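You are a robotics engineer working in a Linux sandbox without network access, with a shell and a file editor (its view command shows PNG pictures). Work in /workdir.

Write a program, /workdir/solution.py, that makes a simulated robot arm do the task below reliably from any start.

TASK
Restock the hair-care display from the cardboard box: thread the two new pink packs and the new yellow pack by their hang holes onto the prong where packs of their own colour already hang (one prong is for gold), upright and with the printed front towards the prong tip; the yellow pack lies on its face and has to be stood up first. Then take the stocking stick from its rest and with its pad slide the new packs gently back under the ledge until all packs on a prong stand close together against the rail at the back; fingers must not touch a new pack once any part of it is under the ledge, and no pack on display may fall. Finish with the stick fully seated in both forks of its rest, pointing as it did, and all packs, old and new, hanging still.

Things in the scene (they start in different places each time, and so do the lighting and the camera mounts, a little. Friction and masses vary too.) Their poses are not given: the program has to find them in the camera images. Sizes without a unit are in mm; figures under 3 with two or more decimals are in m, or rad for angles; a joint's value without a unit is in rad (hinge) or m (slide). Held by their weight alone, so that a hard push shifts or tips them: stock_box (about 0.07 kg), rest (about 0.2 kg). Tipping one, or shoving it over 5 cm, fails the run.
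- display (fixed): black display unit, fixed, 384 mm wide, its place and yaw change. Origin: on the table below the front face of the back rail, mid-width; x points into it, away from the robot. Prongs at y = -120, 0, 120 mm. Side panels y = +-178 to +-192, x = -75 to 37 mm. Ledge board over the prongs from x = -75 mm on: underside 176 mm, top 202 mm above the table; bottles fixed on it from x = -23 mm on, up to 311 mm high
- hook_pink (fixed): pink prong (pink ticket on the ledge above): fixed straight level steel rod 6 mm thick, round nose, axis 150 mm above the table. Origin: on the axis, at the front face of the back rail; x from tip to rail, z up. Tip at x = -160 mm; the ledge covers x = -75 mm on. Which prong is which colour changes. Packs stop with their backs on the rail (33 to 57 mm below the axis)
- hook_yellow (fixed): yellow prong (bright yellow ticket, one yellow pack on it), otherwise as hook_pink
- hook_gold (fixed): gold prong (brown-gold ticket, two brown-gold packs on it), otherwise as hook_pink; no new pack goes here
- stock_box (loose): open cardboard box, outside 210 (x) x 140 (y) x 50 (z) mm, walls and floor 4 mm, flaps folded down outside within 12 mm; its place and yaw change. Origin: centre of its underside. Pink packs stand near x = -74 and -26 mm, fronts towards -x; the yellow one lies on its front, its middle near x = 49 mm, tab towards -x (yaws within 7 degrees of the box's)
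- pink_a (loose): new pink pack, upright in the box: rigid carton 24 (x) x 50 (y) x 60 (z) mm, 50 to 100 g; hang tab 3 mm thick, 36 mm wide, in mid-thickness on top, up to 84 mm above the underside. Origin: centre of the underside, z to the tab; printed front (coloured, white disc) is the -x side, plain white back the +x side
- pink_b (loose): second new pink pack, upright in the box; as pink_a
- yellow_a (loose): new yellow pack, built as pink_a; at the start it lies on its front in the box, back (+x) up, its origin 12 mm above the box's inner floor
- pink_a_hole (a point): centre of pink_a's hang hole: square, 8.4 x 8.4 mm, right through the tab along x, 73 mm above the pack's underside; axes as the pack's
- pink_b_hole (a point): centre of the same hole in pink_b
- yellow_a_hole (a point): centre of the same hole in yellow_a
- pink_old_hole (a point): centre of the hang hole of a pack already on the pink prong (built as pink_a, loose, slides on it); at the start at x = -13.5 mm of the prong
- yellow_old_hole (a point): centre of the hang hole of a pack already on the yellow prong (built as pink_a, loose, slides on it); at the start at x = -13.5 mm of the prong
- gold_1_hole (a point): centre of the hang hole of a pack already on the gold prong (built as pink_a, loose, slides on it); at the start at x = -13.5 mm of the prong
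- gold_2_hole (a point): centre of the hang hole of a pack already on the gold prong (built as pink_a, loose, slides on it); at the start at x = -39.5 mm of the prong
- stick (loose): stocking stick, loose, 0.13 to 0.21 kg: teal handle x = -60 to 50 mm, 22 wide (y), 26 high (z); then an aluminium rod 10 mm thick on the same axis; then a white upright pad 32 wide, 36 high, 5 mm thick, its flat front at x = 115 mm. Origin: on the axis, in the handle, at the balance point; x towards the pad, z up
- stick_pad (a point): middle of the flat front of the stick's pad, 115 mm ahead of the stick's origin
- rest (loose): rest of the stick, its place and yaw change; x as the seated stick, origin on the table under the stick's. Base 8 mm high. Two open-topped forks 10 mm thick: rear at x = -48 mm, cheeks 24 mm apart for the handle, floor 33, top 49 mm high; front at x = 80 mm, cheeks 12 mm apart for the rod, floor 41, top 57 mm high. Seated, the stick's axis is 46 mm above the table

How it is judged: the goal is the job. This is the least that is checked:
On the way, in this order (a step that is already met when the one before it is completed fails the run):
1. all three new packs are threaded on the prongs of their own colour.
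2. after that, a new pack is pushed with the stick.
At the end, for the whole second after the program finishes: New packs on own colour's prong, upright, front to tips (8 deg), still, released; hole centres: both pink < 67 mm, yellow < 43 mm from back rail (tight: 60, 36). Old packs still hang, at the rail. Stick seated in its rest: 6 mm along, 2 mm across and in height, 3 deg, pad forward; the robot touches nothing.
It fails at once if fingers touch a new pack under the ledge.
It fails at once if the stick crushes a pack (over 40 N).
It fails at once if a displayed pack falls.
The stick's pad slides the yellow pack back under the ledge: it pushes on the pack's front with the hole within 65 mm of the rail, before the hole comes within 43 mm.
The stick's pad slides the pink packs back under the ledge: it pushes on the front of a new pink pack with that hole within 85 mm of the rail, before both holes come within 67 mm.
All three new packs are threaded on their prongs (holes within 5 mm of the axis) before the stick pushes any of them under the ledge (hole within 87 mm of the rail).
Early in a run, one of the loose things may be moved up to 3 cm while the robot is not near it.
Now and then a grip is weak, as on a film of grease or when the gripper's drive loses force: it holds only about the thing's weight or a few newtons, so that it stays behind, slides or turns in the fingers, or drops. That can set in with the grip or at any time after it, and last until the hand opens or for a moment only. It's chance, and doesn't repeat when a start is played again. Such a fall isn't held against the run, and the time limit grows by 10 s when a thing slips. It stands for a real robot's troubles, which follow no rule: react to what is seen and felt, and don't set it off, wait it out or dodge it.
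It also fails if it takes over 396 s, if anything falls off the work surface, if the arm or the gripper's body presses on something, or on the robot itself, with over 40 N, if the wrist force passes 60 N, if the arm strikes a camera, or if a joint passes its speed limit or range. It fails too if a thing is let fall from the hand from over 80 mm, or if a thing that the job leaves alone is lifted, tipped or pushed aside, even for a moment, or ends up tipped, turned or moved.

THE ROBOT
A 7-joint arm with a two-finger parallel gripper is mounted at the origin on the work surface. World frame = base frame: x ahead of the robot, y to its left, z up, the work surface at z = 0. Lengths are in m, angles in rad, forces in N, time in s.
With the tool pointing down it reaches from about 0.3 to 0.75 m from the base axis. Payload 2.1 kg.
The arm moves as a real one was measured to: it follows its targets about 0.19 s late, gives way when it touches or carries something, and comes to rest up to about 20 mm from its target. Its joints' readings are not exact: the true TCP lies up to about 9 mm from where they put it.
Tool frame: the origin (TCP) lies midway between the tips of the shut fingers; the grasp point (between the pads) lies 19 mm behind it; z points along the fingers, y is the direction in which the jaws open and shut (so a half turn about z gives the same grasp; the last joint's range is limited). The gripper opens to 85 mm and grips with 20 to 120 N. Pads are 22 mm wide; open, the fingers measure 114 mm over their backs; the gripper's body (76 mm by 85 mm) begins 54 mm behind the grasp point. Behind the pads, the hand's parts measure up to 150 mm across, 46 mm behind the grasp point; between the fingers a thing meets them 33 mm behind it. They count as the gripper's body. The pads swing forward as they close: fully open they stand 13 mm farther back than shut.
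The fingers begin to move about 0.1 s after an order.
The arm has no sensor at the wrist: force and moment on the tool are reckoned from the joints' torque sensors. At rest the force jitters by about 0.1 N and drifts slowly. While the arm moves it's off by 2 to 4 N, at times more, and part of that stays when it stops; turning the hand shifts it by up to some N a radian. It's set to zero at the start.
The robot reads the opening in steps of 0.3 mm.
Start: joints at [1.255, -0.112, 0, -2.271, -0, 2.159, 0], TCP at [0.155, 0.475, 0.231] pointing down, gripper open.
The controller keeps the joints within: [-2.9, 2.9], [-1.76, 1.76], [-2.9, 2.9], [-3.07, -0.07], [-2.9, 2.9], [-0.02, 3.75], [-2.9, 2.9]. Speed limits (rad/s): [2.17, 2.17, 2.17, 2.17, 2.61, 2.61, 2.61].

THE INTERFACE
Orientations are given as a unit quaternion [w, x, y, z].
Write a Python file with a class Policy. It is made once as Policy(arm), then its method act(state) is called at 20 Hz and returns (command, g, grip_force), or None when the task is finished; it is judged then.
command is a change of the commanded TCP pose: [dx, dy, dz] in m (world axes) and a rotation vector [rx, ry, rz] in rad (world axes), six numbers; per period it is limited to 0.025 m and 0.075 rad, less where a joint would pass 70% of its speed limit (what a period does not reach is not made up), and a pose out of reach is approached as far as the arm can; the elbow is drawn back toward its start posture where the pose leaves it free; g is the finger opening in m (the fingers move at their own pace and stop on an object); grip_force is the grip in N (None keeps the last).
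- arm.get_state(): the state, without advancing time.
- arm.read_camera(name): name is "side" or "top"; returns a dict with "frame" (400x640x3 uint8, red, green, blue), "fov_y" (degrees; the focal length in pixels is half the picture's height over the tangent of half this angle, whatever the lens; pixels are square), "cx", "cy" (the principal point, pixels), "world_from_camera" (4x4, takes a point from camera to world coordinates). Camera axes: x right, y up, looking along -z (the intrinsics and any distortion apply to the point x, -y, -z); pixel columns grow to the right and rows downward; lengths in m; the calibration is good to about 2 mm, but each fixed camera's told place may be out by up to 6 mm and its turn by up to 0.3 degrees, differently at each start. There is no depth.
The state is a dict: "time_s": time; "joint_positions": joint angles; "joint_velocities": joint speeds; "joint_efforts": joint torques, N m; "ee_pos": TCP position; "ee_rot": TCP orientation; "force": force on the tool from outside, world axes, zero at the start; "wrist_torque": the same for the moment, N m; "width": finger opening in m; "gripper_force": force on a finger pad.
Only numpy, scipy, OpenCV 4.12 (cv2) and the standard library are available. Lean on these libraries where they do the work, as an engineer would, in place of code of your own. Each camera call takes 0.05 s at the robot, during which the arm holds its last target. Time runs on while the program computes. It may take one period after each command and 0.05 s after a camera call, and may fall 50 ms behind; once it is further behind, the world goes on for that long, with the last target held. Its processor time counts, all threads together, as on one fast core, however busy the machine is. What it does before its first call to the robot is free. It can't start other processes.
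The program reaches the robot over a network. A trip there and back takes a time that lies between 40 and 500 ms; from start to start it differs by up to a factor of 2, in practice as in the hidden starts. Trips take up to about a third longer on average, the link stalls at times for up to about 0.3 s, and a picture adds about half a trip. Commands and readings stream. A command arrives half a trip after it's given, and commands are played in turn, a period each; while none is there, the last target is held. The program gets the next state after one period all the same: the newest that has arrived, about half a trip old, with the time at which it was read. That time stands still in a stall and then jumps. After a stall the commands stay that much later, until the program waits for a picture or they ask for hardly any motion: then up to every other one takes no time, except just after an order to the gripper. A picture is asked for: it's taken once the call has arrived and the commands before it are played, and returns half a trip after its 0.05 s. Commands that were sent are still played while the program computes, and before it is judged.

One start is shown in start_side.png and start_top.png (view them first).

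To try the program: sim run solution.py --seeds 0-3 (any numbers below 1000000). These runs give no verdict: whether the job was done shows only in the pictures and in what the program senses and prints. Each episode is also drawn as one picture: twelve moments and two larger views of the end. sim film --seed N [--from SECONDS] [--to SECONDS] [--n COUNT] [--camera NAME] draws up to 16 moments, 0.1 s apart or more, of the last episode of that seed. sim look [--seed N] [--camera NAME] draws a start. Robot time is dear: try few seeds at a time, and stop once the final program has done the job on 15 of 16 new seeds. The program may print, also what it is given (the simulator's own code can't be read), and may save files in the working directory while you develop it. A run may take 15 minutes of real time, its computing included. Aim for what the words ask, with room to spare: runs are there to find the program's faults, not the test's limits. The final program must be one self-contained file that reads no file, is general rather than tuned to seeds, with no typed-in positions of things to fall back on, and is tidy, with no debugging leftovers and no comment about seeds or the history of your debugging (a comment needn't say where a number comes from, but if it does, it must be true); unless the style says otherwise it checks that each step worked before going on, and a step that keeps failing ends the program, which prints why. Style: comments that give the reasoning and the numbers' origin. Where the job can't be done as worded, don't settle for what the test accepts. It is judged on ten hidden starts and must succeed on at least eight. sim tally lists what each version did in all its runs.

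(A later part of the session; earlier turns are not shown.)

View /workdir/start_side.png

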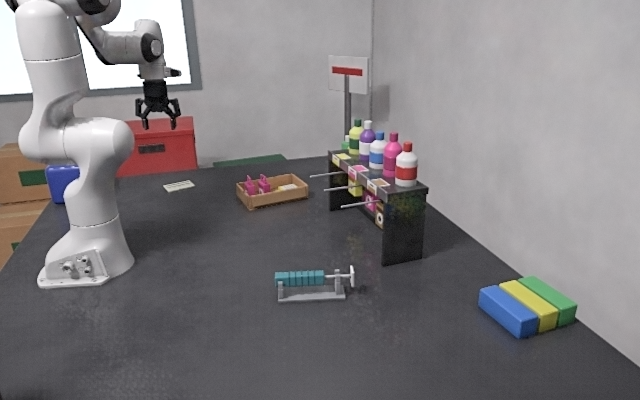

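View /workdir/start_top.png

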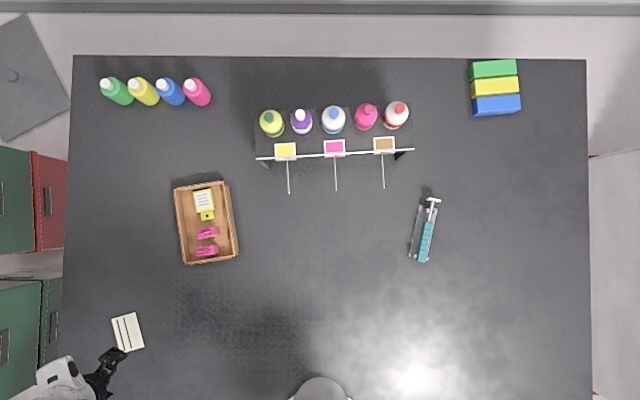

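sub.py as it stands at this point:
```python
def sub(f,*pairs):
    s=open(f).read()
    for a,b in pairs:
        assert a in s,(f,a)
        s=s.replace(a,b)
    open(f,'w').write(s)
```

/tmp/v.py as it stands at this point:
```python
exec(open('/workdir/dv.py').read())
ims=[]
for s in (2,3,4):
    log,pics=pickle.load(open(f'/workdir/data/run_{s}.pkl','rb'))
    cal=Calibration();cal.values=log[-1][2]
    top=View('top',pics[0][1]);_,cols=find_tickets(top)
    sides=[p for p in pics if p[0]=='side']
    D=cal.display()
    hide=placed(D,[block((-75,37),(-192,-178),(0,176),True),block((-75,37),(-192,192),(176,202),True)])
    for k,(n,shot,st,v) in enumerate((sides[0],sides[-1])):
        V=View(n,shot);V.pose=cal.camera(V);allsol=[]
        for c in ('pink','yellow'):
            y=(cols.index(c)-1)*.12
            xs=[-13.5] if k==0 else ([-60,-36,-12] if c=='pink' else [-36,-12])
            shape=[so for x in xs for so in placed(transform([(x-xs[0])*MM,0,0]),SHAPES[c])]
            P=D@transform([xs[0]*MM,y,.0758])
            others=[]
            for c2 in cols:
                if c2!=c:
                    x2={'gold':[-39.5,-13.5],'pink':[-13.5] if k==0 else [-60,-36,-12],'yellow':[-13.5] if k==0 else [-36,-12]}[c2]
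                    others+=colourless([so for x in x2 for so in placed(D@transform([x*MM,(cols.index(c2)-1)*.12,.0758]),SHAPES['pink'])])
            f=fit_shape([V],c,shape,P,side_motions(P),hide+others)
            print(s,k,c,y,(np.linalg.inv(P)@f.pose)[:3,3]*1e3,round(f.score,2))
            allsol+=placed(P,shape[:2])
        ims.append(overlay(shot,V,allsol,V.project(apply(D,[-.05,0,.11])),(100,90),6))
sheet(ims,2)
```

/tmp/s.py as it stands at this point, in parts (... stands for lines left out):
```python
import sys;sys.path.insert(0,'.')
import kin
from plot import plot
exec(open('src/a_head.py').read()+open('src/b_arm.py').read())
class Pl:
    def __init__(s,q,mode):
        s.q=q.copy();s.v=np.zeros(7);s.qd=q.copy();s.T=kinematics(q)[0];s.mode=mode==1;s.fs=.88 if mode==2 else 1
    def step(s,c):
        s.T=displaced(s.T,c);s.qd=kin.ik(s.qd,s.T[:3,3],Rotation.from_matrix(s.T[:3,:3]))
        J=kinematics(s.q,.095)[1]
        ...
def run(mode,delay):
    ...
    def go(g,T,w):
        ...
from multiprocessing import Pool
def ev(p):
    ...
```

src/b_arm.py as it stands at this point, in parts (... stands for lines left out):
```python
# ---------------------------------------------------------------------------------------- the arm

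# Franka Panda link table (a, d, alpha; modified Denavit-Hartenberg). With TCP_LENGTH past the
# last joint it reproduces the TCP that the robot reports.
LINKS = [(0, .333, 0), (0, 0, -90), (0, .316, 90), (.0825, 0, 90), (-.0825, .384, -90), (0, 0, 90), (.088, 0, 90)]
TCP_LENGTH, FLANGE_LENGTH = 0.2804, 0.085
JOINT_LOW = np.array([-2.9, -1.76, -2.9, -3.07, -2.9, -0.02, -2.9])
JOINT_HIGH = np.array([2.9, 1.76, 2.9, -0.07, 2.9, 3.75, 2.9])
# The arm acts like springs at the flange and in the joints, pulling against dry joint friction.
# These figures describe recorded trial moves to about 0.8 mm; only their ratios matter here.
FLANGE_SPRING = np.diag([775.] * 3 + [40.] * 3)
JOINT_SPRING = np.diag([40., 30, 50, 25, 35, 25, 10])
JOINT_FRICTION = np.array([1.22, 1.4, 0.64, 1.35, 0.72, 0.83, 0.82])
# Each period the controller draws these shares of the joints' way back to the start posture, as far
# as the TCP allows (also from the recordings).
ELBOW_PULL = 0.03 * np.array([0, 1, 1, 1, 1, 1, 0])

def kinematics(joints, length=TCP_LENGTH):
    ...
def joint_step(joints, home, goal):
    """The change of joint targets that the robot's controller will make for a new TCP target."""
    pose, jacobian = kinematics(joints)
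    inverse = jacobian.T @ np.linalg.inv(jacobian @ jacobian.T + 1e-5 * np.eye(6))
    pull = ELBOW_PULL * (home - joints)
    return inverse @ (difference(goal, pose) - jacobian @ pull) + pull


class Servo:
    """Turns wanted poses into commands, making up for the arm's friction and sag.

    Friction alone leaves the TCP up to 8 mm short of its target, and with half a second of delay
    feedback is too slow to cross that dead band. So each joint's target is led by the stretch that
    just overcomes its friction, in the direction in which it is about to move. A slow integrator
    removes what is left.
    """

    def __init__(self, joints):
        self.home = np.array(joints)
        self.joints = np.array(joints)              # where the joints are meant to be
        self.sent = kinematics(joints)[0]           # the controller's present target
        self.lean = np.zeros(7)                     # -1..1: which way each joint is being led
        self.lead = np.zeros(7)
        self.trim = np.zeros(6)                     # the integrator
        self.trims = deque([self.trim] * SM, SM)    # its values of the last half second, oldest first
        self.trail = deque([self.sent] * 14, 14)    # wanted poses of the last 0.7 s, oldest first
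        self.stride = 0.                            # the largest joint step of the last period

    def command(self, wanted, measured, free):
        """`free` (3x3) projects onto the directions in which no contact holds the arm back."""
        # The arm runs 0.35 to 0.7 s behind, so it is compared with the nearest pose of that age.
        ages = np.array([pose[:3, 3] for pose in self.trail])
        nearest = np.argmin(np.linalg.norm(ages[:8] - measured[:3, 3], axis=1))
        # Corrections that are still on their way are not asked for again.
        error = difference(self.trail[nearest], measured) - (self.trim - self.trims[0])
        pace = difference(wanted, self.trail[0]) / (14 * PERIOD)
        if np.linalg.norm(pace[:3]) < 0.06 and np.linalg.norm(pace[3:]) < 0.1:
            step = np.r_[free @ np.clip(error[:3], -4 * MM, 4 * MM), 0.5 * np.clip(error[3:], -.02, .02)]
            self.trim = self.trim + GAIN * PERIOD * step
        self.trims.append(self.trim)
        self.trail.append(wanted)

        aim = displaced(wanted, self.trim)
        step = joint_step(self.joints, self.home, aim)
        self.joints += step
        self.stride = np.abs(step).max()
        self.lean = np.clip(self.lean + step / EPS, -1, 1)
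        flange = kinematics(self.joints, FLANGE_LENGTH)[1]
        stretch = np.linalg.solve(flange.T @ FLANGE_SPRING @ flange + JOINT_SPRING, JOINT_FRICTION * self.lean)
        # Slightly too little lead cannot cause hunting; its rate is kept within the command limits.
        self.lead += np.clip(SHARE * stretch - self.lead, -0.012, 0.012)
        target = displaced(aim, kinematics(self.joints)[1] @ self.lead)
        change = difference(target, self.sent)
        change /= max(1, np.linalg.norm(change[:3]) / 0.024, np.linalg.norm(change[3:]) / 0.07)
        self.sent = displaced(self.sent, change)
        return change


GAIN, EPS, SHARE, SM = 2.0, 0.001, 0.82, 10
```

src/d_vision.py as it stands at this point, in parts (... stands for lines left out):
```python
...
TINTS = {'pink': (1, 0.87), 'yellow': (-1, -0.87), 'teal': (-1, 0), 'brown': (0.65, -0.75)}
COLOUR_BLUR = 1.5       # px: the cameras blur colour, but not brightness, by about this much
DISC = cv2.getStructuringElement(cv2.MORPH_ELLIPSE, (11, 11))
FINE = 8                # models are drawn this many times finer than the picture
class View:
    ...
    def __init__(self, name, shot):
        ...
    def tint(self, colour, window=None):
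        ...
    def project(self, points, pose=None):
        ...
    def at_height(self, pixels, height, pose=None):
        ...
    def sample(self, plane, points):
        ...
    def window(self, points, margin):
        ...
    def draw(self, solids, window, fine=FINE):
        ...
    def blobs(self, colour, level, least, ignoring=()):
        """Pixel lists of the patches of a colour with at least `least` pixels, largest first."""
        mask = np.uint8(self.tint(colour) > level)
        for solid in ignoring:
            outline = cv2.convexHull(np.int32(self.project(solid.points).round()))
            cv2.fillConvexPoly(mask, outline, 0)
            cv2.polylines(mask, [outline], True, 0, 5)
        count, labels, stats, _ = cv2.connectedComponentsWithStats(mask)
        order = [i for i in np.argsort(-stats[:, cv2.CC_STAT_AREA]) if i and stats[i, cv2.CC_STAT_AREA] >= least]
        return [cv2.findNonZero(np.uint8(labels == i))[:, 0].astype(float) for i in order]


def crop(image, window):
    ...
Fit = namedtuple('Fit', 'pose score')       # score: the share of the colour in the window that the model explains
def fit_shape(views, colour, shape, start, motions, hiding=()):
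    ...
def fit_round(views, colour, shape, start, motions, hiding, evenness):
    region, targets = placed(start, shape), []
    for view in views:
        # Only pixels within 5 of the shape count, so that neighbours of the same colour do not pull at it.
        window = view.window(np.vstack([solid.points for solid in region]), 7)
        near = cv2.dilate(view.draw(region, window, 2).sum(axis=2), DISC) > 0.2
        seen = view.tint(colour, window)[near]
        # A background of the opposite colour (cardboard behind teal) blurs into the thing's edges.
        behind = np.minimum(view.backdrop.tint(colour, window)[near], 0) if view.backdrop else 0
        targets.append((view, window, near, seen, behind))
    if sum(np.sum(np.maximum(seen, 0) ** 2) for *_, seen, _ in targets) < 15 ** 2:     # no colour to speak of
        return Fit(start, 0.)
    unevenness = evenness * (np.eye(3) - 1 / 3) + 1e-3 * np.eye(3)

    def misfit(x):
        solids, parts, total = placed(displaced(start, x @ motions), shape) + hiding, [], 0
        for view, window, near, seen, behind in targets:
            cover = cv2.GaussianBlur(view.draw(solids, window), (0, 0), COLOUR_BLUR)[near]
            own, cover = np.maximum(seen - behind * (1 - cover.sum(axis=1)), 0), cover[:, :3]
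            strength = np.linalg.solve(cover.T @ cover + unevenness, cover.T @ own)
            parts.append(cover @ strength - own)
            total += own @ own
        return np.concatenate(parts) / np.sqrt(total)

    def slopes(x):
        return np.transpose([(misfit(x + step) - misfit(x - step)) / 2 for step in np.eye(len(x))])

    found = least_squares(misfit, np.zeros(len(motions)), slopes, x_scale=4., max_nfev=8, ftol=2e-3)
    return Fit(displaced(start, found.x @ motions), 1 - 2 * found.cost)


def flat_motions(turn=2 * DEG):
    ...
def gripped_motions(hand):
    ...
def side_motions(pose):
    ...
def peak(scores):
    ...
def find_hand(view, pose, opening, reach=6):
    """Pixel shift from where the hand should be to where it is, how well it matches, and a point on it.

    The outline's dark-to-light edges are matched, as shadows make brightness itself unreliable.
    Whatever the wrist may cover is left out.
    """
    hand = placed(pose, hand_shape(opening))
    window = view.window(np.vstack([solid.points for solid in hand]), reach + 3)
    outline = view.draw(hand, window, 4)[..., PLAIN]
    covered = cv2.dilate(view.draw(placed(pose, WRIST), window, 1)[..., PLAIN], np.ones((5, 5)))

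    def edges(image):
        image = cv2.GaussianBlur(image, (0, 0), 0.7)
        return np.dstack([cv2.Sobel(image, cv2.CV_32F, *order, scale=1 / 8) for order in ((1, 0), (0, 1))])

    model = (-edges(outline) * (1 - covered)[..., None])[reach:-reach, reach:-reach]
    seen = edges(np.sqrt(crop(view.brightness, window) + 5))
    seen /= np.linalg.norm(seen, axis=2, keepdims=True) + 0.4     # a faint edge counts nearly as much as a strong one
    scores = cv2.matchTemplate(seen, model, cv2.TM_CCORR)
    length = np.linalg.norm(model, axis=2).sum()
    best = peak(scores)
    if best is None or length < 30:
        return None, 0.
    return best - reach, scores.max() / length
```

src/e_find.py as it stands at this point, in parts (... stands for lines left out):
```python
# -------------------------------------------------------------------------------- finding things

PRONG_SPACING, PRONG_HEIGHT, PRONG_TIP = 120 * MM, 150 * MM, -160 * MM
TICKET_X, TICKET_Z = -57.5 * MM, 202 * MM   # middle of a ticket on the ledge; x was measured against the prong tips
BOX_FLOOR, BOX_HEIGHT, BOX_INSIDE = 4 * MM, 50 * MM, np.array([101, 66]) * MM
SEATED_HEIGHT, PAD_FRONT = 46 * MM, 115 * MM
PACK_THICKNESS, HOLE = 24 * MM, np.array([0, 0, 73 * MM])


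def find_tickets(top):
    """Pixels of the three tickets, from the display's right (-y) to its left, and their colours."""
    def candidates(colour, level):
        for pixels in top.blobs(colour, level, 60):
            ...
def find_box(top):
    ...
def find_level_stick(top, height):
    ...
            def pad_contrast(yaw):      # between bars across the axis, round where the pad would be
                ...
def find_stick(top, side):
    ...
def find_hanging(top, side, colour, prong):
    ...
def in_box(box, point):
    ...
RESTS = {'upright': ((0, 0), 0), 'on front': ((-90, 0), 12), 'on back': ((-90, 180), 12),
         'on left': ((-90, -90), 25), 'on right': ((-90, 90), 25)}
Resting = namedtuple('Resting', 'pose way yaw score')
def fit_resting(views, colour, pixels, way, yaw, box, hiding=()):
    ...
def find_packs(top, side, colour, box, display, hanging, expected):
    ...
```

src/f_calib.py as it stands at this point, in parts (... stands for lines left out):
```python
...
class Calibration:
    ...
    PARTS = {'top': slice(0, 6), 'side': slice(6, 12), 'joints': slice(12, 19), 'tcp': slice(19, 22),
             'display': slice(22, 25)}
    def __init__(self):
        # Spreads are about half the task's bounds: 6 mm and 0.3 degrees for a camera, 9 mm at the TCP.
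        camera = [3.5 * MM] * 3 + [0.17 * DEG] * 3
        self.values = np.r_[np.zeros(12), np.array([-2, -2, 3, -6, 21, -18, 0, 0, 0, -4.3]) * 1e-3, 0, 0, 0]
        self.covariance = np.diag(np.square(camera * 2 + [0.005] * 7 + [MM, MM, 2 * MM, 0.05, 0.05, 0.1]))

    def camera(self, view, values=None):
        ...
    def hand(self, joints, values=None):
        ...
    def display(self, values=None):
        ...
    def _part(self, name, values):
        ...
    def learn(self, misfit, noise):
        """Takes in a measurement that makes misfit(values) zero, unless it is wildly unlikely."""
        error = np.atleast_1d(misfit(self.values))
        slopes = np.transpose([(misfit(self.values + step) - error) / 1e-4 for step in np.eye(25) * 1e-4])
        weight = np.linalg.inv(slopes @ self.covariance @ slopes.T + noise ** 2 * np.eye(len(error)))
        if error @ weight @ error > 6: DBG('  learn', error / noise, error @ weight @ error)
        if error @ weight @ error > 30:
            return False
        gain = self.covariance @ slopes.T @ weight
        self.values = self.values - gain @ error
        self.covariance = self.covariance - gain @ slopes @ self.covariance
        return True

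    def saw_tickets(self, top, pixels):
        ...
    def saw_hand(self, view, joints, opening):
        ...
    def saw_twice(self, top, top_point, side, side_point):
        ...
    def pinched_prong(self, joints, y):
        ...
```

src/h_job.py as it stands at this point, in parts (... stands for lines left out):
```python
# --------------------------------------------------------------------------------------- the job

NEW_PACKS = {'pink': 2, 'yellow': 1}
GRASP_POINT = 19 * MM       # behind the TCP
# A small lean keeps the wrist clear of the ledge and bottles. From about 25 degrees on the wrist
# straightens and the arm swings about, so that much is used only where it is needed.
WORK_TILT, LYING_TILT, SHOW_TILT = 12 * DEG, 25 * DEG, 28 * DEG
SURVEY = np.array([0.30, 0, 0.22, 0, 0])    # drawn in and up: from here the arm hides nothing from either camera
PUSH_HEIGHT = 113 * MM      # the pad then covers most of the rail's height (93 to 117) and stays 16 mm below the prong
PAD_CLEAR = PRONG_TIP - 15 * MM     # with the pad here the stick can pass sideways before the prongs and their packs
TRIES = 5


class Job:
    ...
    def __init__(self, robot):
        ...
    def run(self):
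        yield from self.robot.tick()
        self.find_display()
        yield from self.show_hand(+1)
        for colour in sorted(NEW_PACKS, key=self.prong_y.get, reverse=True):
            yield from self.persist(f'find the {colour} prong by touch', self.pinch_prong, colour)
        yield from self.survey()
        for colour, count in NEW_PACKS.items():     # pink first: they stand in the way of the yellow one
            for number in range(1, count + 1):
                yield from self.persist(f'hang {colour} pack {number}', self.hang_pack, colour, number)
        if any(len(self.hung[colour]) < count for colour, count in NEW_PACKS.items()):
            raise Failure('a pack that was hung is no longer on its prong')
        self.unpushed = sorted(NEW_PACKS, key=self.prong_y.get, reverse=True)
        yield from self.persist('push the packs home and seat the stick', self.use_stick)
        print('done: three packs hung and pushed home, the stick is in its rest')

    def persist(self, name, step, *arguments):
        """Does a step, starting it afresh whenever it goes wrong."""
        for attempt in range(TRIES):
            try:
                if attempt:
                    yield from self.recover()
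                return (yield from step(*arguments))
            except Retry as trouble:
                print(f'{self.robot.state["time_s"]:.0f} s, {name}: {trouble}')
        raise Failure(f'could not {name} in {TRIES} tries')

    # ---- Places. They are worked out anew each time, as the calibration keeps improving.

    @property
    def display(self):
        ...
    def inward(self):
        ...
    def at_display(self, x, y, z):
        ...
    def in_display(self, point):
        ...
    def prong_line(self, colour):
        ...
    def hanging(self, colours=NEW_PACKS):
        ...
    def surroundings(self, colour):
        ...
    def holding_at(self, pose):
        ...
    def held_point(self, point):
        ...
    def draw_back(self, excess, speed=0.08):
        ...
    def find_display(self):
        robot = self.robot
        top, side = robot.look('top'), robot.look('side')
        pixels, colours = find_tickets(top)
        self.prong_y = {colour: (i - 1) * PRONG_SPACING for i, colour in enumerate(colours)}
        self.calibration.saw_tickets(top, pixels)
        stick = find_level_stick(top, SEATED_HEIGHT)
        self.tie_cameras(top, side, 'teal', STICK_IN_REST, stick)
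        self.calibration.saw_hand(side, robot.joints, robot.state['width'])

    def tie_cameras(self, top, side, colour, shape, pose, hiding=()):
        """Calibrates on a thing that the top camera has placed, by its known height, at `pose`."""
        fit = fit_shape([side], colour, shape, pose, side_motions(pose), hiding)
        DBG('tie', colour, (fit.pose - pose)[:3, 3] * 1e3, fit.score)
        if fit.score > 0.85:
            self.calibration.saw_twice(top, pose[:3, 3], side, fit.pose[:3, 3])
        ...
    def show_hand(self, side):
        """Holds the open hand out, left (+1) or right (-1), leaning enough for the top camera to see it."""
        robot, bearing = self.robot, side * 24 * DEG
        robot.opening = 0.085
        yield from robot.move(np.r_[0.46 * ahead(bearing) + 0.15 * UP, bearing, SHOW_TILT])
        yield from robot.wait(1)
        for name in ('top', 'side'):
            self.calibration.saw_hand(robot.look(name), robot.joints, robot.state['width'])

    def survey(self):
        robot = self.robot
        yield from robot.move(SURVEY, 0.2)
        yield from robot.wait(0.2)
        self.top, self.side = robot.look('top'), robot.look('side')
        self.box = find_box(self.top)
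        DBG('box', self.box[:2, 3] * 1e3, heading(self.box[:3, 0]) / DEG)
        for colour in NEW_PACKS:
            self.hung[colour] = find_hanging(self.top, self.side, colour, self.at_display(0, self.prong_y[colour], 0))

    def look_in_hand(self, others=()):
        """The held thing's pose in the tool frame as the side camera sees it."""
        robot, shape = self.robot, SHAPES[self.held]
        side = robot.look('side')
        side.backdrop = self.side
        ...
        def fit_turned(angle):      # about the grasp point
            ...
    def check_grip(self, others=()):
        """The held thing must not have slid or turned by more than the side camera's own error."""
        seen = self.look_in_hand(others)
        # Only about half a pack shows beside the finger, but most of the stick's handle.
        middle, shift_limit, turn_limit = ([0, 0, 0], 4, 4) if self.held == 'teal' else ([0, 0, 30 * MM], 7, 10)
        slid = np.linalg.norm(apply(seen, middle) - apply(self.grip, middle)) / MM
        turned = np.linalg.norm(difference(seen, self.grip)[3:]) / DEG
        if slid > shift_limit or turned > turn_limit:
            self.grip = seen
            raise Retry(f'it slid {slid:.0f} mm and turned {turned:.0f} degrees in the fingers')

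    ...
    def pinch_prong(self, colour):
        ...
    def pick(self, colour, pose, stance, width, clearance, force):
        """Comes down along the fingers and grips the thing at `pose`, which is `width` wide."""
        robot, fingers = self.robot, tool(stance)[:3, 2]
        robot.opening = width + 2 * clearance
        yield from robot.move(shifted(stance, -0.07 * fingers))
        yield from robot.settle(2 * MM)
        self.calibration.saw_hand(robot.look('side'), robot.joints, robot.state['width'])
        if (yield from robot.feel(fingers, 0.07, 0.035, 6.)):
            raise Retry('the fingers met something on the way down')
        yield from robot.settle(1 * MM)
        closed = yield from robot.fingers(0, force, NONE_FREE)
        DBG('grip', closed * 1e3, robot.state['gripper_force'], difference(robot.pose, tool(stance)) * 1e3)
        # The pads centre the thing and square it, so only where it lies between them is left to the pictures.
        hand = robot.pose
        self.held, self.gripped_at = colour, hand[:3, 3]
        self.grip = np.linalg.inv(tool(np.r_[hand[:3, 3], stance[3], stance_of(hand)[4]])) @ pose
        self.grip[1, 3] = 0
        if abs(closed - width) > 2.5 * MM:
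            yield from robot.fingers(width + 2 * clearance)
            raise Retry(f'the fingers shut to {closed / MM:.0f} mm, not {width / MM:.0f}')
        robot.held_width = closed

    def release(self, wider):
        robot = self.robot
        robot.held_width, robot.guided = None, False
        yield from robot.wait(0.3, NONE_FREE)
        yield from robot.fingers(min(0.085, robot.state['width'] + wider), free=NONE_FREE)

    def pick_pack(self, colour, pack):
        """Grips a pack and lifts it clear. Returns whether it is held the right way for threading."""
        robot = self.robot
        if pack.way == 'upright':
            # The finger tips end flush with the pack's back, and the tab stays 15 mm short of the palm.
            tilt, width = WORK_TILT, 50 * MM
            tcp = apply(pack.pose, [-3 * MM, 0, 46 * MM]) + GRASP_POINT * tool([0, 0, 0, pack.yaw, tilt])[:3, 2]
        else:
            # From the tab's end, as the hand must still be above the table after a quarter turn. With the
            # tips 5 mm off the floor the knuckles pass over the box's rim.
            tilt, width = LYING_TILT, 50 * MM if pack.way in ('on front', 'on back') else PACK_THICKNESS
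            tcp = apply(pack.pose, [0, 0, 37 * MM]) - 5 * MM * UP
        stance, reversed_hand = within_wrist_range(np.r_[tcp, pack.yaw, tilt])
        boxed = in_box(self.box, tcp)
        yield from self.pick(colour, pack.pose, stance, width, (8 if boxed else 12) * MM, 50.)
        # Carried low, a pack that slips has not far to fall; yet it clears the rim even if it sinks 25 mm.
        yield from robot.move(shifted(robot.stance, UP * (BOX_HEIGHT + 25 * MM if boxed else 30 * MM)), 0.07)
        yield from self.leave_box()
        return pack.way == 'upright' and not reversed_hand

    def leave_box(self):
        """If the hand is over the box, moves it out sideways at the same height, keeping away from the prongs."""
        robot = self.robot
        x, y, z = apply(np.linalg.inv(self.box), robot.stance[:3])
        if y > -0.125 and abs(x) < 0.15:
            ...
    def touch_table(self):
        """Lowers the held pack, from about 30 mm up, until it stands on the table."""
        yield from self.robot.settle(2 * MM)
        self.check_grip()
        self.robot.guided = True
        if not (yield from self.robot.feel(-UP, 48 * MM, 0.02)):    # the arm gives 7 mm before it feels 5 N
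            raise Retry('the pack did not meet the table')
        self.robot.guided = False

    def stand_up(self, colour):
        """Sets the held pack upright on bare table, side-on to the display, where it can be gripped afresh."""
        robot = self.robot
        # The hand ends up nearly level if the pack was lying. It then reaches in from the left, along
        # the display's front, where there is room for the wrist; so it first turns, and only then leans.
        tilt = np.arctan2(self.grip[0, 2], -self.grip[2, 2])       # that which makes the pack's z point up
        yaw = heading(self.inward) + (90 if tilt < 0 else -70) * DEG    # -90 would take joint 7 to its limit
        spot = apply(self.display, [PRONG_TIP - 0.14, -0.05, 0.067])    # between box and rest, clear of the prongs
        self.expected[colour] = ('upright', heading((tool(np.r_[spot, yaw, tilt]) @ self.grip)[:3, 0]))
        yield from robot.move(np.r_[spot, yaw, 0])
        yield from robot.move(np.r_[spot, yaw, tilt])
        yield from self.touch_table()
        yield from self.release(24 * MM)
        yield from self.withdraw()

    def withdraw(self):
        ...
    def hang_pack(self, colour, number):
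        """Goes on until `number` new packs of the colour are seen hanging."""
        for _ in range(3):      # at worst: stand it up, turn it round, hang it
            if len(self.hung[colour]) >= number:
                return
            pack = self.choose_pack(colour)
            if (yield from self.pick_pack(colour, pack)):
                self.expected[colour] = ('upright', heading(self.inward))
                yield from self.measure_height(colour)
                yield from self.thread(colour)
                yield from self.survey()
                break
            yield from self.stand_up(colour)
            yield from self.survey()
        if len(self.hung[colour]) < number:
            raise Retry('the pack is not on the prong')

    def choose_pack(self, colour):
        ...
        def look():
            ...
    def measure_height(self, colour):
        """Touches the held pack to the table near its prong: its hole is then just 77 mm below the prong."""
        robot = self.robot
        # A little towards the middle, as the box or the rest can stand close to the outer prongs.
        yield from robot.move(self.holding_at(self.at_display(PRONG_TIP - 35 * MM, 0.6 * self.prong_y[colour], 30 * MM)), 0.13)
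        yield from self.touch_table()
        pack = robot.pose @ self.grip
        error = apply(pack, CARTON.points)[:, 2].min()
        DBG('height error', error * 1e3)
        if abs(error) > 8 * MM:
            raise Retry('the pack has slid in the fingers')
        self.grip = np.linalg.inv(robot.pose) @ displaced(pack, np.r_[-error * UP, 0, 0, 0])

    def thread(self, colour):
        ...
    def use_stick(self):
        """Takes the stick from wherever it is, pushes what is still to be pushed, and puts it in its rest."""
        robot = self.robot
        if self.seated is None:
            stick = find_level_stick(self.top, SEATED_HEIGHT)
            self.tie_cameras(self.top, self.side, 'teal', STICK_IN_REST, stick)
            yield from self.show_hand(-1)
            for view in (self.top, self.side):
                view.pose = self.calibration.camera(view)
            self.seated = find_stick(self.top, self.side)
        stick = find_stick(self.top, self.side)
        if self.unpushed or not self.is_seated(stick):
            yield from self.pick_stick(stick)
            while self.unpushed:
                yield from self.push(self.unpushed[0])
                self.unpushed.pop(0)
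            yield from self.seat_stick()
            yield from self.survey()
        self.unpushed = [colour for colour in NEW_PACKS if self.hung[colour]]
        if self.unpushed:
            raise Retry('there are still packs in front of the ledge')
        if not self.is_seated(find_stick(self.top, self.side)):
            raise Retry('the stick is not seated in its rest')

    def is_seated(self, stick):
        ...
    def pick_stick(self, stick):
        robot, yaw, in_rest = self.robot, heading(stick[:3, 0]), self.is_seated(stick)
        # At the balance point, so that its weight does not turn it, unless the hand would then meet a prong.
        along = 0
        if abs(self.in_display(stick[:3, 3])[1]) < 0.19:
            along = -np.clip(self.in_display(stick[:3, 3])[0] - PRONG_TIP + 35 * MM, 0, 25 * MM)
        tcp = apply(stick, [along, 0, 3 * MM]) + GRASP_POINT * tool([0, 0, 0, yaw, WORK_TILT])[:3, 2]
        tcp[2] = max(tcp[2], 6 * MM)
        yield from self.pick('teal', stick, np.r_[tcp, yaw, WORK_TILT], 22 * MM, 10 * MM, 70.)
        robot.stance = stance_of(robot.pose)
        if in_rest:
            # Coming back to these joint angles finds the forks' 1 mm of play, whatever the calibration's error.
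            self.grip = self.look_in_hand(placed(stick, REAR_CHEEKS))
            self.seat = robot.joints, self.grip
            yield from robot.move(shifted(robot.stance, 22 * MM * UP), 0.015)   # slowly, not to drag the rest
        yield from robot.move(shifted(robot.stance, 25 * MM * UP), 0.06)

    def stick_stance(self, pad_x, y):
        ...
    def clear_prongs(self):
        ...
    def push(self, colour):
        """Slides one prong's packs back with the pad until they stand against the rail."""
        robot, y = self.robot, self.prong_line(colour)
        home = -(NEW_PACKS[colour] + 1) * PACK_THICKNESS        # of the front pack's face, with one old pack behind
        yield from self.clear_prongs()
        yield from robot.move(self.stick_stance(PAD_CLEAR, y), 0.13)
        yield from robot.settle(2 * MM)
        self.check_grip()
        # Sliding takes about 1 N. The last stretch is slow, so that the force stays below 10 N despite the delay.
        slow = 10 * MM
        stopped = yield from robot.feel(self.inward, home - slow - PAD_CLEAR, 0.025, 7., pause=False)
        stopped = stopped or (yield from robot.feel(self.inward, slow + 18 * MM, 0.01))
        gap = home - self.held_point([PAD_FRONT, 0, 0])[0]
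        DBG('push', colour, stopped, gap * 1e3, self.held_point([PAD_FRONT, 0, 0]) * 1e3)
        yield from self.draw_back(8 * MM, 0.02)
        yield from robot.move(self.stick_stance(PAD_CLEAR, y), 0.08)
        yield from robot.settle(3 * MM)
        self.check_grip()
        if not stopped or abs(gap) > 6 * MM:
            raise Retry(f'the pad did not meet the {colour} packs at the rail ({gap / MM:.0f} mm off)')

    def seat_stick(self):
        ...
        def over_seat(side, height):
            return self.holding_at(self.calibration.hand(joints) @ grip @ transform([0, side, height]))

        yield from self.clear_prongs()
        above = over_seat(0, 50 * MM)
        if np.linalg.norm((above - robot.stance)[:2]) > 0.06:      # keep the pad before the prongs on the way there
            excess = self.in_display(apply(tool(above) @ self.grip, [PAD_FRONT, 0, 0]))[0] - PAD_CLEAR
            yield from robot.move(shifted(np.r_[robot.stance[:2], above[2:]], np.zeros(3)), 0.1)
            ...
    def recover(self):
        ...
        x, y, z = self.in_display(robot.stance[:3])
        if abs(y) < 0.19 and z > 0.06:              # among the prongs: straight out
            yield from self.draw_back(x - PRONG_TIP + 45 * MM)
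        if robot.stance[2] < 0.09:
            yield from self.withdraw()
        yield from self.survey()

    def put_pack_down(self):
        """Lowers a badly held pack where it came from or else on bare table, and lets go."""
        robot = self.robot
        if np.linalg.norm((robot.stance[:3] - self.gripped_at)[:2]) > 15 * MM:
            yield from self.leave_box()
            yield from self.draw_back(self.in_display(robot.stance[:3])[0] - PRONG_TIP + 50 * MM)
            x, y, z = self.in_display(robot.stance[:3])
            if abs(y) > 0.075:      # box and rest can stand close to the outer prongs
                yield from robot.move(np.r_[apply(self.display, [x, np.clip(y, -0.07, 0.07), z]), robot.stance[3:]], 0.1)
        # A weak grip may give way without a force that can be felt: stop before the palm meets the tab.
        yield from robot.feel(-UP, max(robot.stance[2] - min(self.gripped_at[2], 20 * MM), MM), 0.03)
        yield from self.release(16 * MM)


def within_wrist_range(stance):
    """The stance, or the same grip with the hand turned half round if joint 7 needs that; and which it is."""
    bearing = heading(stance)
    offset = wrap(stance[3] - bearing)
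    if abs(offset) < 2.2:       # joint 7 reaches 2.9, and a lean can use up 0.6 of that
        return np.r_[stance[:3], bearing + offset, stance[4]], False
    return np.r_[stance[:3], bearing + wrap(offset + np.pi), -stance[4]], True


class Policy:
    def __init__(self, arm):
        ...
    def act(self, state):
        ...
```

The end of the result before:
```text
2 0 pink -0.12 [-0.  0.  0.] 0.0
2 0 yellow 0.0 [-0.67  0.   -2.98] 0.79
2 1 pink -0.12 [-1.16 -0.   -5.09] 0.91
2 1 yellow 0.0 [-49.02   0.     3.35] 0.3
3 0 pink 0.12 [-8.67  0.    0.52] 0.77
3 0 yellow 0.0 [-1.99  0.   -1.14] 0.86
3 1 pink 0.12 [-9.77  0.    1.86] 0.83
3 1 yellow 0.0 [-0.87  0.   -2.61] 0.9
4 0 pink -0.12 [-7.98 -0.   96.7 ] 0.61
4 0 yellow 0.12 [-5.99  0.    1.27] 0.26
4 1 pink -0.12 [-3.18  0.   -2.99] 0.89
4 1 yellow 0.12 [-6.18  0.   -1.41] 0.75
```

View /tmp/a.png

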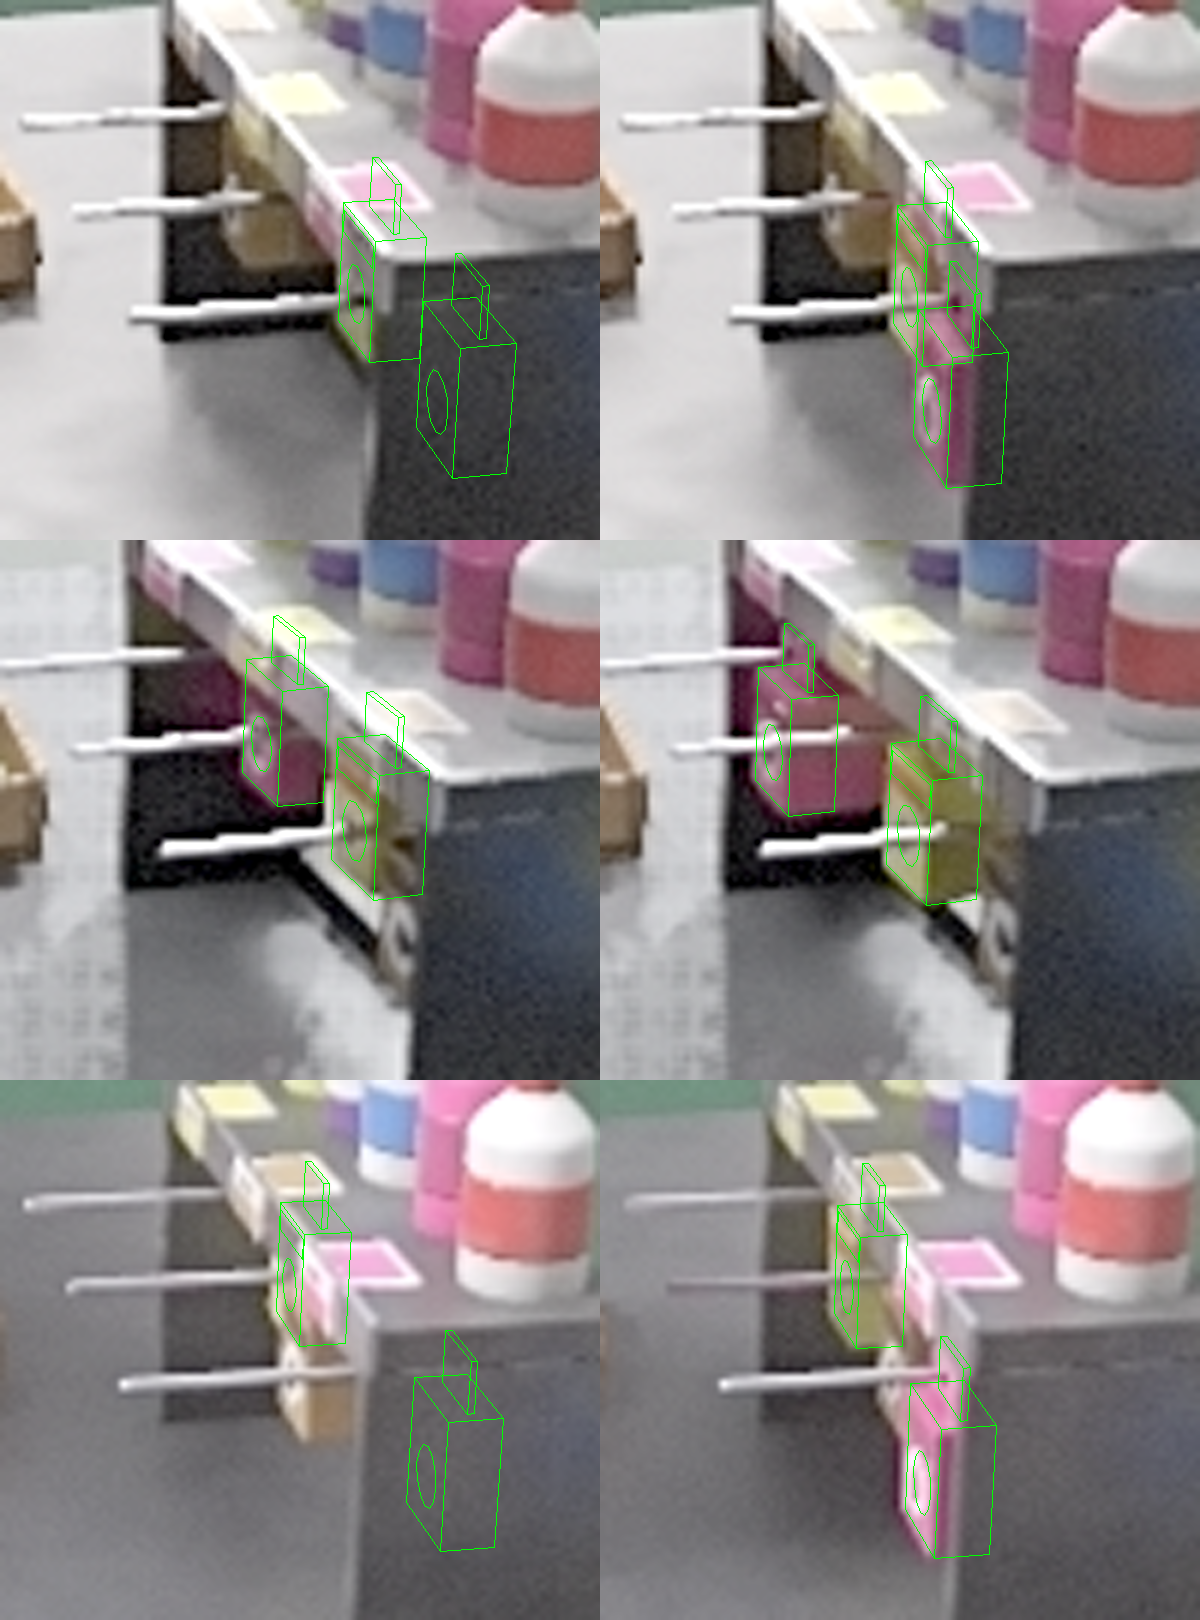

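```bash
cd /workdir && export OMP_NUM_THREADS=1 OPENBLAS_NUM_THREADS=1; ls data/run_*; cat > moved.py <<'E'
exec(open('/workdir/dv.py').read())
for s in sys.argv[1:]:
    log,pics=pickle.load(open(f'/workdir/data/run_{s}.pkl','rb'))
    tops=[p for p in pics if p[0]=='top'][:4]
    print('seed',s)
    for n,shot,st,v in tops:
        V=View(n,shot);o=[]
        try: b=find_box(V);o+=[b[:2,3]*1e3,round(heading(b[:3,0])/DEG,1)]
        except Retry: o+=['nobox']
        try: b=find_level_stick(V,.046);o+=[b[:2,3]*1e3,round(heading(b[:3,0])/DEG,1)]
        except Retry: o+=['nostick']
        for c,l in (('pink',22),('yellow',12)):
            o+=[(V.at_height(p.mean(0),.05)[:2]*1e3).round() for p in V.blobs(c,l,60) if V.at_height(p.mean(0),.05)[1]>.2 and V.at_height(p.mean(0),.05)[0]<.65]
        print('  %.0f'%st['time_s'],*o)
E
python3 moved.py 0 1 2 3 4
```

```text
data/run_0.pkl
data/run_1.pkl
data/run_2.pkl
data/run_3.pkl
data/run_4.pkl
data/run_6.pkl
data/run_8.pkl
seed 0
  0 [513.98 310.58] -0.4 [ 479.99 -270.61] 11.0 [602. 781.] [442. 317.] [486. 311.] [553. 296.]
  5 [513.98 310.64] -0.4 [ 480.32 -270.57] 11.2 [442. 317.] [486. 311.] [553. 296.]
  18 [513.98 310.52] -0.4 [ 480.45 -270.49] 11.1 [442. 317.] [486. 311.] [575. 805.] [498. 799.] [554. 296.]
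  47 [514.05 310.08] -0.6 [ 480.41 -270.51] 11.1 [571. 805.] [486. 311.] [553. 296.]
seed 1
  0 [498.34 340.13] 1.1 [ 465.53 -262.21] 9.1 [533. 782.] [471. 335.] [423. 331.] [536. 332.]
  5 [497.69 340.87] 0.5 [ 465.45 -262.14] 9.0 [534. 782.] [422. 331.] [472. 335.] [536. 332.]
  19 [497.73 340.9 ] 0.5 [ 465.05 -262.29] 9.1 [533. 782.] [422. 331.] [471. 335.] [536. 332.]
  49 [497.73 340.84] 0.5 [ 464.93 -262.32] 9.0 [534. 782.] [472. 336.] [536. 332.]
seed 2
  0 [523.63 317.52] 0.8 [ 443.31 -276.81] 11.7 [449. 322.] [497. 322.] [554. 307.]
  5 [523.63 317.53] 0.8 [ 443.34 -276.77] 11.7 [497. 321.] [450. 323.] [553. 307.]
  20 [523.64 317.63] 0.8 [ 443.54 -276.73] 11.8 [449. 323.] [497. 321.] [555. 308.]
  50 [523.64 317.58] 0.8 [ 443.58 -276.74] 11.9 [498. 320.] [552. 308.]
seed 3
  0 [521.9  285.53] -5.9 [ 455.61 -295.25] 6.3 [450. 297.] [497. 291.] [616. 812.] [613. 734.] [555. 274.]
  5 [521.95 285.53] -5.9 [ 455.61 -295.24] 6.3 [450. 297.] [498. 291.] [617. 812.] [555. 274.]
  19 [521.78 285.48] -5.8 [ 455.63 -295.24] 6.3 [450. 297.] [498. 291.] [613. 811.] [555. 274.]
  48 [522.   285.53] -5.9 [ 455.6  -295.22] 6.4 [498. 291.] [611. 811.] [626. 734.] [555. 274.]
seed 4
  0 [497.24 292.4 ] -0.4 [ 448.19 -273.81] 11.7 [539. 776.] [424. 291.] [473. 286.] [529. 272.]
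  5 [497.57 292.56] -0.5 [ 448.22 -273.81] 11.7 [539. 777.] [424. 292.] [473. 287.] [530. 275.]
  21 [497.69 292.11] 0.6 [ 448.19 -273.83] 11.7 [541. 777.] [424. 291.] [473. 286.] [533. 274.]
  51 [497.7  292.05] 0.6 [ 448.2 -273.8] 11.7 [542. 777.] [473. 286.] [533. 274.]
```

```bash
cd /workdir && cp -r src /tmp/src_v10 && cat > /tmp/e.py <<'E'
import sys;sys.path.insert(0,'/workdir')
from sub import sub
sub('src/b_arm.py',
("TCP_LENGTH, FLANGE_LENGTH = 0.2804, 0.085\nJOINT_LOW = np.array([-2.9, -1.76, -2.9, -3.07, -2.9, -0.02, -2.9])\nJOINT_HIGH = np.array([2.9, 1.76, 2.9, -0.07, 2.9, 3.75, 2.9])\n# The arm acts like springs at the flange and in the joints, pulling against dry joint friction.\n# These figures describe recorded trial moves to about 0.8 mm; only their ratios matter here.\n",
 "TCP_LENGTH = 0.2804\n# The arm acts like springs near the flange and in the joints, pulling against dry joint friction.\n# These figures were fitted to recorded moves, which they describe to about 0.8 mm.\nFLANGE_LENGTH = 0.085\n"),
('''    removes what is left.
    """
''','''    removes what is left.
    """
    GAIN = 2.           # 1/s, of the integrator
    DELAY = 10          # periods from a command to the reading that shows it: the arm's lag plus the link's
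    REVERSAL = 0.001    # rad of joint travel over which the lead builds up
    SHARE = 0.82        # of the full lead: a little too little cannot cause hunting
'''),
("deque([self.trim] * SM, SM)    # its values of the last half second, oldest first","deque([self.trim] * self.DELAY, self.DELAY)    # its latest values, oldest first"),
("self.trim + GAIN * PERIOD","self.trim + self.GAIN * PERIOD"),("step / EPS","step / self.REVERSAL"),
("        # Slightly too little lead cannot cause hunting; its rate is kept within the command limits.\n        self.lead += np.clip(SHARE * stretch - self.lead, -0.012, 0.012)\n",
 "        # The controller drops what exceeds 25 mm or 0.075 rad a period, so the changes stay below that.\n        self.lead += np.clip(self.SHARE * stretch - self.lead, -0.012, 0.012)\n"),
("        if np.linalg.norm(pace[:3]) < 0.06 and np.linalg.norm(pace[3:]) < 0.1:\n","        if np.linalg.norm(pace[:3]) < 0.06 and np.linalg.norm(pace[3:]) < 0.1:     # any faster, lag swamps the error\n"),
("GAIN, EPS, SHARE, SM = 2.0, 0.001, 0.82, 10\n",""))
sub('src/d_vision.py',
("count, labels, stats, _ =","_, labels, stats, _ ="),
("    region, targets = placed(start, shape), []\n","    region, targets = [solid for solid in placed(start, shape) if any(paint != PLAIN for _, paint in solid.faces)], []\n"),
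("Only pixels within 5 of the shape count, so that","Only pixels within 5 of the coloured parts count, so that"),
("where it is, how well it matches, and a point on it.","where it is, and how well it matches."))
sub('src/e_find.py',
("TICKET_X, TICKET_Z = -57.5 * MM, 202 * MM   # middle of a ticket on the ledge; x was measured against the prong tips",
 "# The middle of a ticket on the ledge. Its x was measured, against the prong tips and by pushing up to the rail.\nTICKET_X, TICKET_Z = -55.5 * MM, 202 * MM"))
sub('src/f_calib.py',
("""        # Spreads are about half the task's bounds: 6 mm and 0.3 degrees for a camera, 9 mm at the TCP.
        camera = [3.5 * MM] * 3 + [0.17 * DEG] * 3
        self.values = np.r_[np.zeros(12), np.array([-2, -2, 3, -6, 21, -18, 0, 0, 0, -4.3]) * 1e-3, 0, 0, 0]
""","""        # The arm's own errors start from a fit to recorded runs, and are refined in each run.
        self.values = np.zeros(25)
        self.values[self.PARTS['joints']] = -0.002, -0.002, 0.003, -0.006, 0.021, -0.018, 0
        self.values[self.PARTS['tcp']] = 0, 0, -4.3 * MM
        # Spreads are about half the task's bounds: 6 mm and 0.3 degrees for a camera, 9 mm at the TCP.
        camera = [3.5 * MM] * 3 + [0.17 * DEG] * 3
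"""),
("        if error @ weight @ error > 6: DBG('  learn', error / noise, error @ weight @ error)\n        if error @ weight @ error > 30:\n",
 "        DBG('  learn', error / noise, error @ weight @ error) if error @ weight @ error > 6 else 0\n        if error @ weight @ error > 30:     # over five standard deviations\n"))
sub('src/h_job.py',
("WORK_TILT, LYING_TILT, SHOW_TILT = 12","WORK_TILT, LYING_TILT, FULL_TILT = 12"),("bearing, SHOW_TILT]","bearing, FULL_TILT]"),
("""                return (yield from step(*arguments))
            except Retry as trouble:
                print(f'{self.robot.state["time_s"]:.0f} s, {name}: {trouble}')
        raise Failure(f'could not {name} in {TRIES} tries')
""","""                yield from step(*arguments)
                return self.report(f'{name}: done')
            except Retry as trouble:
                self.report(f'{name}: {trouble}')
        raise Failure(f'could not {name} in {TRIES} tries')

    def report(self, news):
        print(f'{self.robot.state["time_s"]:3.0f} s  {news}')
"""),
("        print('done: three packs hung and pushed home, the stick is in its rest')\n",""),
("""        # Only about half a pack shows beside the finger, but most of the stick's handle.
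        middle, shift_limit, turn_limit = ([0, 0, 0], 4, 4) if""","""        # Only about half a pack shows beside the finger, but most of the stick's handle. The stick's limits
        # together move the pad by 14 mm, which still leaves it below the prong.
        middle, shift_limit, turn_limit = ([0, 0, 0], 6, 4) if"""),
("        robot.held_width = closed\n","        robot.held_width, robot.guided = closed, False\n"),
('''    def pick_pack(self, colour, pack):
        """Grips a pack and lifts it clear. Returns whether it is held the right way for threading."""
        robot = self.robot
        if pack.way == 'upright':
            # The finger tips end flush with the pack's back, and the tab stays 15 mm short of the palm.
            tilt, width = WORK_TILT, 50 * MM
            tcp = apply(pack.pose, [-3 * MM, 0, 46 * MM]) + GRASP_POINT * tool([0, 0, 0, pack.yaw, tilt])[:3, 2]
        else:
            # From the tab's end, as the hand must still be above the table after a quarter turn. With the
            # tips 5 mm off the floor the knuckles pass over the box's rim.
            tilt, width = LYING_TILT, 50 * MM if pack.way in ('on front', 'on back') else PACK_THICKNESS
            tcp = apply(pack.pose, [0, 0, 37 * MM]) - 5 * MM * UP
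        stance, reversed_hand = within_wrist_range(np.r_[tcp, pack.yaw, tilt])
        boxed = in_box(self.box, tcp)
        yield from self.pick(colour, pack.pose, stance, width, (8 if boxed else 12) * MM, 50.)
        # Carried low, a pack that slips has not far to fall; yet it clears the rim even if it sinks 25 mm.
        yield from robot.move(shifted(robot.stance, UP * (BOX_HEIGHT + 25 * MM if boxed else 30 * MM)), 0.07)
        yield from self.leave_box()
        return pack.way == 'upright' and not reversed_hand
''','''    def pick_pack(self, colour, pack, stance):
        robot, boxed = self.robot, in_box(self.box, stance[:3])
        width = PACK_THICKNESS if pack.way in ('on left', 'on right') else PACK_WIDTH
        # The box is barely wider than the knuckles, so in it the fingers open less.
        yield from self.pick(colour, pack.pose, stance, width, (8 if boxed else 12) * MM, 50.)
        # Carried low, a pack that slips has not far to fall; yet it clears the rim even if it sinks 25 mm.
        lift = BOX_HEIGHT + 25 * MM if boxed else 8 * MM if self.near_prongs(stance, 70 * MM) else 30 * MM
        yield from robot.move(shifted(robot.stance, lift * UP), 0.07)
        yield from self.leave_box()

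    def near_prongs(self, stance, margin):
        """Whether the hand's axis, at the prongs' height, comes within `margin` of the line of their tips."""
        fingers = tool(stance)[:3, 2]
        x, y, _ = self.in_display(stance[:3] + fingers * (PRONG_HEIGHT - stance[2]) / fingers[2])
        return x > PRONG_TIP - margin and abs(y) < DISPLAY_HALF_WIDTH

    def fetch(self, colour, pack):
        """Brings a pack that has fallen below the prongs out to bare table, resting as it did."""
        # The hand leans well away from the display and takes the carton by its nearer part.
        yaw = heading(self.inward) + wrap(2 * (pack.yaw - heading(self.inward))) / 2
        tcp = apply(pack.pose, [0, 0, 30 * MM])
        if pack.way != 'upright':
            tcp = tcp - 10 * MM * ahead(yaw) - 4 * MM * UP
        self.expected[colour] = (pack.way, pack.yaw)
        yield from self.pick_pack(colour, pack, np.r_[tcp, yaw, FULL_TILT])
        yield from self.draw_back(self.in_display(tcp)[0] - PRONG_TIP + 0.15)   # room for the hand to lean either way
        yield from self.put_down()
        yield from self.withdraw()
'''),
('''        yield from self.robot.settle(2 * MM)
        self.check_grip()
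        self.robot.guided = True
''','''        self.robot.guided = True
'''),
('''        yield from robot.move(np.r_[spot, yaw, tilt])
        yield from self.touch_table()
''','''        yield from robot.move(np.r_[spot, yaw, tilt])
        yield from robot.settle(2 * MM)
        yield from self.touch_table()
'''),
('''0.6 * self.prong_y[colour], 30 * MM)), 0.13)
''','''0.6 * self.prong_y[colour], 30 * MM)), 0.13)
        yield from robot.settle(2 * MM)
        self.check_grip()
'''),
('''        for _ in range(3):      # at worst: stand it up, turn it round, hang it
            if len(self.hung[colour]) >= number:
                return
            pack = self.choose_pack(colour)
            if (yield from self.pick_pack(colour, pack)):
                self.expected[colour] = ('upright', heading(self.inward))
                yield from self.measure_height(colour)
                yield from self.thread(colour)
                yield from self.survey()
                break
            yield from self.stand_up(colour)
            yield from self.survey()
        if len(self.hung[colour]) < number:
            raise Retry('the pack is not on the prong')
''','''        for _ in range(4):      # at worst: fetch it out, stand it up, turn it round, hang it
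            if len(self.hung[colour]) >= number:
                return
            pack = self.choose_pack(colour)
            stance, turned_round = within_wrist_range(pack_grasp(pack))
            if self.near_prongs(stance, 48 * MM):       # the hand's body reaches 43 mm from its axis
                yield from self.fetch(colour, pack)
            elif pack.way != 'upright' or turned_round:
                yield from self.pick_pack(colour, pack, stance)
                yield from self.stand_up(colour)
            else:
                yield from self.pick_pack(colour, pack, stance)
                self.expected[colour] = ('upright', heading(self.inward))
                yield from self.measure_height(colour)
                yield from self.thread(colour)
            yield from self.survey()
        if len(self.hung[colour]) < number:
            raise Retry('the pack is still not on the prong')
'''),
('''            self.seated = find_stick(self.top, self.side)
        stick = find_stick(self.top, self.side)
''','''            self.seated = stick = find_stick(self.top, self.side)
        else:
            stick = find_stick(self.top, self.side)
'''),
('''            self.seat = robot.joints, self.grip
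''','''            self.seated, self.seat = stick, (robot.joints, self.grip)   # anew each time: a grip can nudge the rest
'''),
("if abs(self.in_display(stick[:3, 3])[1]) < 0.19:","if abs(self.in_display(stick[:3, 3])[1]) < DISPLAY_HALF_WIDTH:"),
("robot.move(shifted(np.r_[robot.stance[:2], above[2:]], np.zeros(3)), 0.1)","robot.move(np.r_[robot.stance[:2], above[2:]], 0.1)"),
('''            raise Retry(f'the pad did not meet the {colour} packs at the rail ({gap / MM:.0f} mm off)')
''','''            raise Retry(f'the pad did not meet the {colour} packs at the rail ({gap / MM:.0f} mm off)')
        self.report(f'the {colour} packs stopped the pad {abs(gap) / MM:.1f} mm from where they stand tight')
'''),
('''        robot = self.robot
        holding = robot.held_width and robot.state['width'] > robot.held_width - 6 * MM
        robot.held_width = None
        robot.stance[:3] = robot.pose[:3, 3]
        if holding and np.linalg.norm(robot.stance[:3] - self.gripped_at) < 5 * MM:
            yield from self.release(16 * MM)        # it has not left its place yet
        elif holding:
            robot.held_width, robot.guided = robot.state['width'], True     # go on watching for a drop
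            yield from (self.seat_stick() if self.held == 'teal' else self.put_pack_down())
        x, y, z = self.in_display(robot.stance[:3])
        if abs(y) < 0.19 and z > 0.06:              # among the prongs: straight out
''','''        robot = self.robot
        holding, robot.held_width = robot.held_width, None
        robot.stance[:3] = robot.pose[:3, 3]
        if holding and robot.state['width'] < holding - 3 * MM:
            # The fingers are closing, but they may yet catch a pack's tab or the stick's rod.
            yield from robot.wait(1)
            holding = robot.state['width'] > 2 * MM
        if holding and np.linalg.norm(robot.stance[:3] - self.gripped_at) < 5 * MM:
            yield from self.release(16 * MM)        # it has not left its place yet
        elif holding:
            robot.held_width, robot.guided = robot.state['width'], True     # go on watching for a drop
            yield from (self.seat_stick() if self.can_seat() else self.put_down())
        x, y, z = self.in_display(robot.stance[:3])
        if abs(y) < DISPLAY_HALF_WIDTH and z > 0.06:    # among the prongs: straight out
'''),
('''    def put_pack_down(self):
        """Lowers a badly held pack where it came from or else on bare table, and lets go."""
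        robot = self.robot
        if np.linalg.norm((robot.stance[:3] - self.gripped_at)[:2]) > 15 * MM:
            yield from self.leave_box()
            yield from self.draw_back(self.in_display(robot.stance[:3])[0] - PRONG_TIP + 50 * MM)
''','''    def can_seat(self):
        """Whether the stick is held by its handle, and level enough to be offered to the forks."""
        if self.held != 'teal' or self.robot.held_width < 19 * MM:
            return False
        try:
            self.grip = self.look_in_hand()
        except Retry:
            return False
        return abs((self.robot.pose @ self.grip)[2, 0]) < np.sin(12 * DEG)

    def put_down(self):
        """Lowers the held thing where it came from or else on bare table, and lets go."""
        robot = self.robot
        if np.linalg.norm((robot.stance[:3] - self.gripped_at)[:2]) > 15 * MM:
            yield from self.leave_box()
            reach = PAD_FRONT if self.held == 'teal' else 35 * MM       # of the thing, ahead of the TCP
            yield from self.draw_back(self.in_display(robot.stance[:3])[0] + reach - PAD_CLEAR)
'''),
('''def within_wrist_range(stance):''','''def pack_grasp(pack):
    """The stance in which to grip a resting pack."""
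    if pack.way == 'upright':
        # The finger tips end flush with the pack's back, and the tab stays 15 mm short of the palm.
        tcp = apply(pack.pose, [-3 * MM, 0, 46 * MM]) + GRASP_POINT * tool([0, 0, 0, pack.yaw, WORK_TILT])[:3, 2]
        return np.r_[tcp, pack.yaw, WORK_TILT]
    # From the tab's end, as the hand must still be above the table after a quarter turn. With the tips
    # no lower than 5 mm below the pack's middle, the knuckles stay just above the box's rim.
    return np.r_[apply(pack.pose, [0, 0, 37 * MM]) - 5 * MM * UP, pack.yaw, LYING_TILT]


def within_wrist_range(stance):'''))
sub('src/e_find.py',("PACK_THICKNESS, HOLE = 24 * MM, np.array","PACK_THICKNESS, PACK_WIDTH, HOLE = 24 * MM, 50 * MM, np.array"),
("PRONG_SPACING, PRONG_HEIGHT, PRONG_TIP = 120 * MM, 150 * MM, -160 * MM\n","PRONG_SPACING, PRONG_HEIGHT, PRONG_TIP, DISPLAY_HALF_WIDTH = 120 * MM, 150 * MM, -160 * MM, 192 * MM\n"))
E
python3 /tmp/e.py && grep -n "JOINT_LOW\|JOINT_HIGH" src/*.py
```

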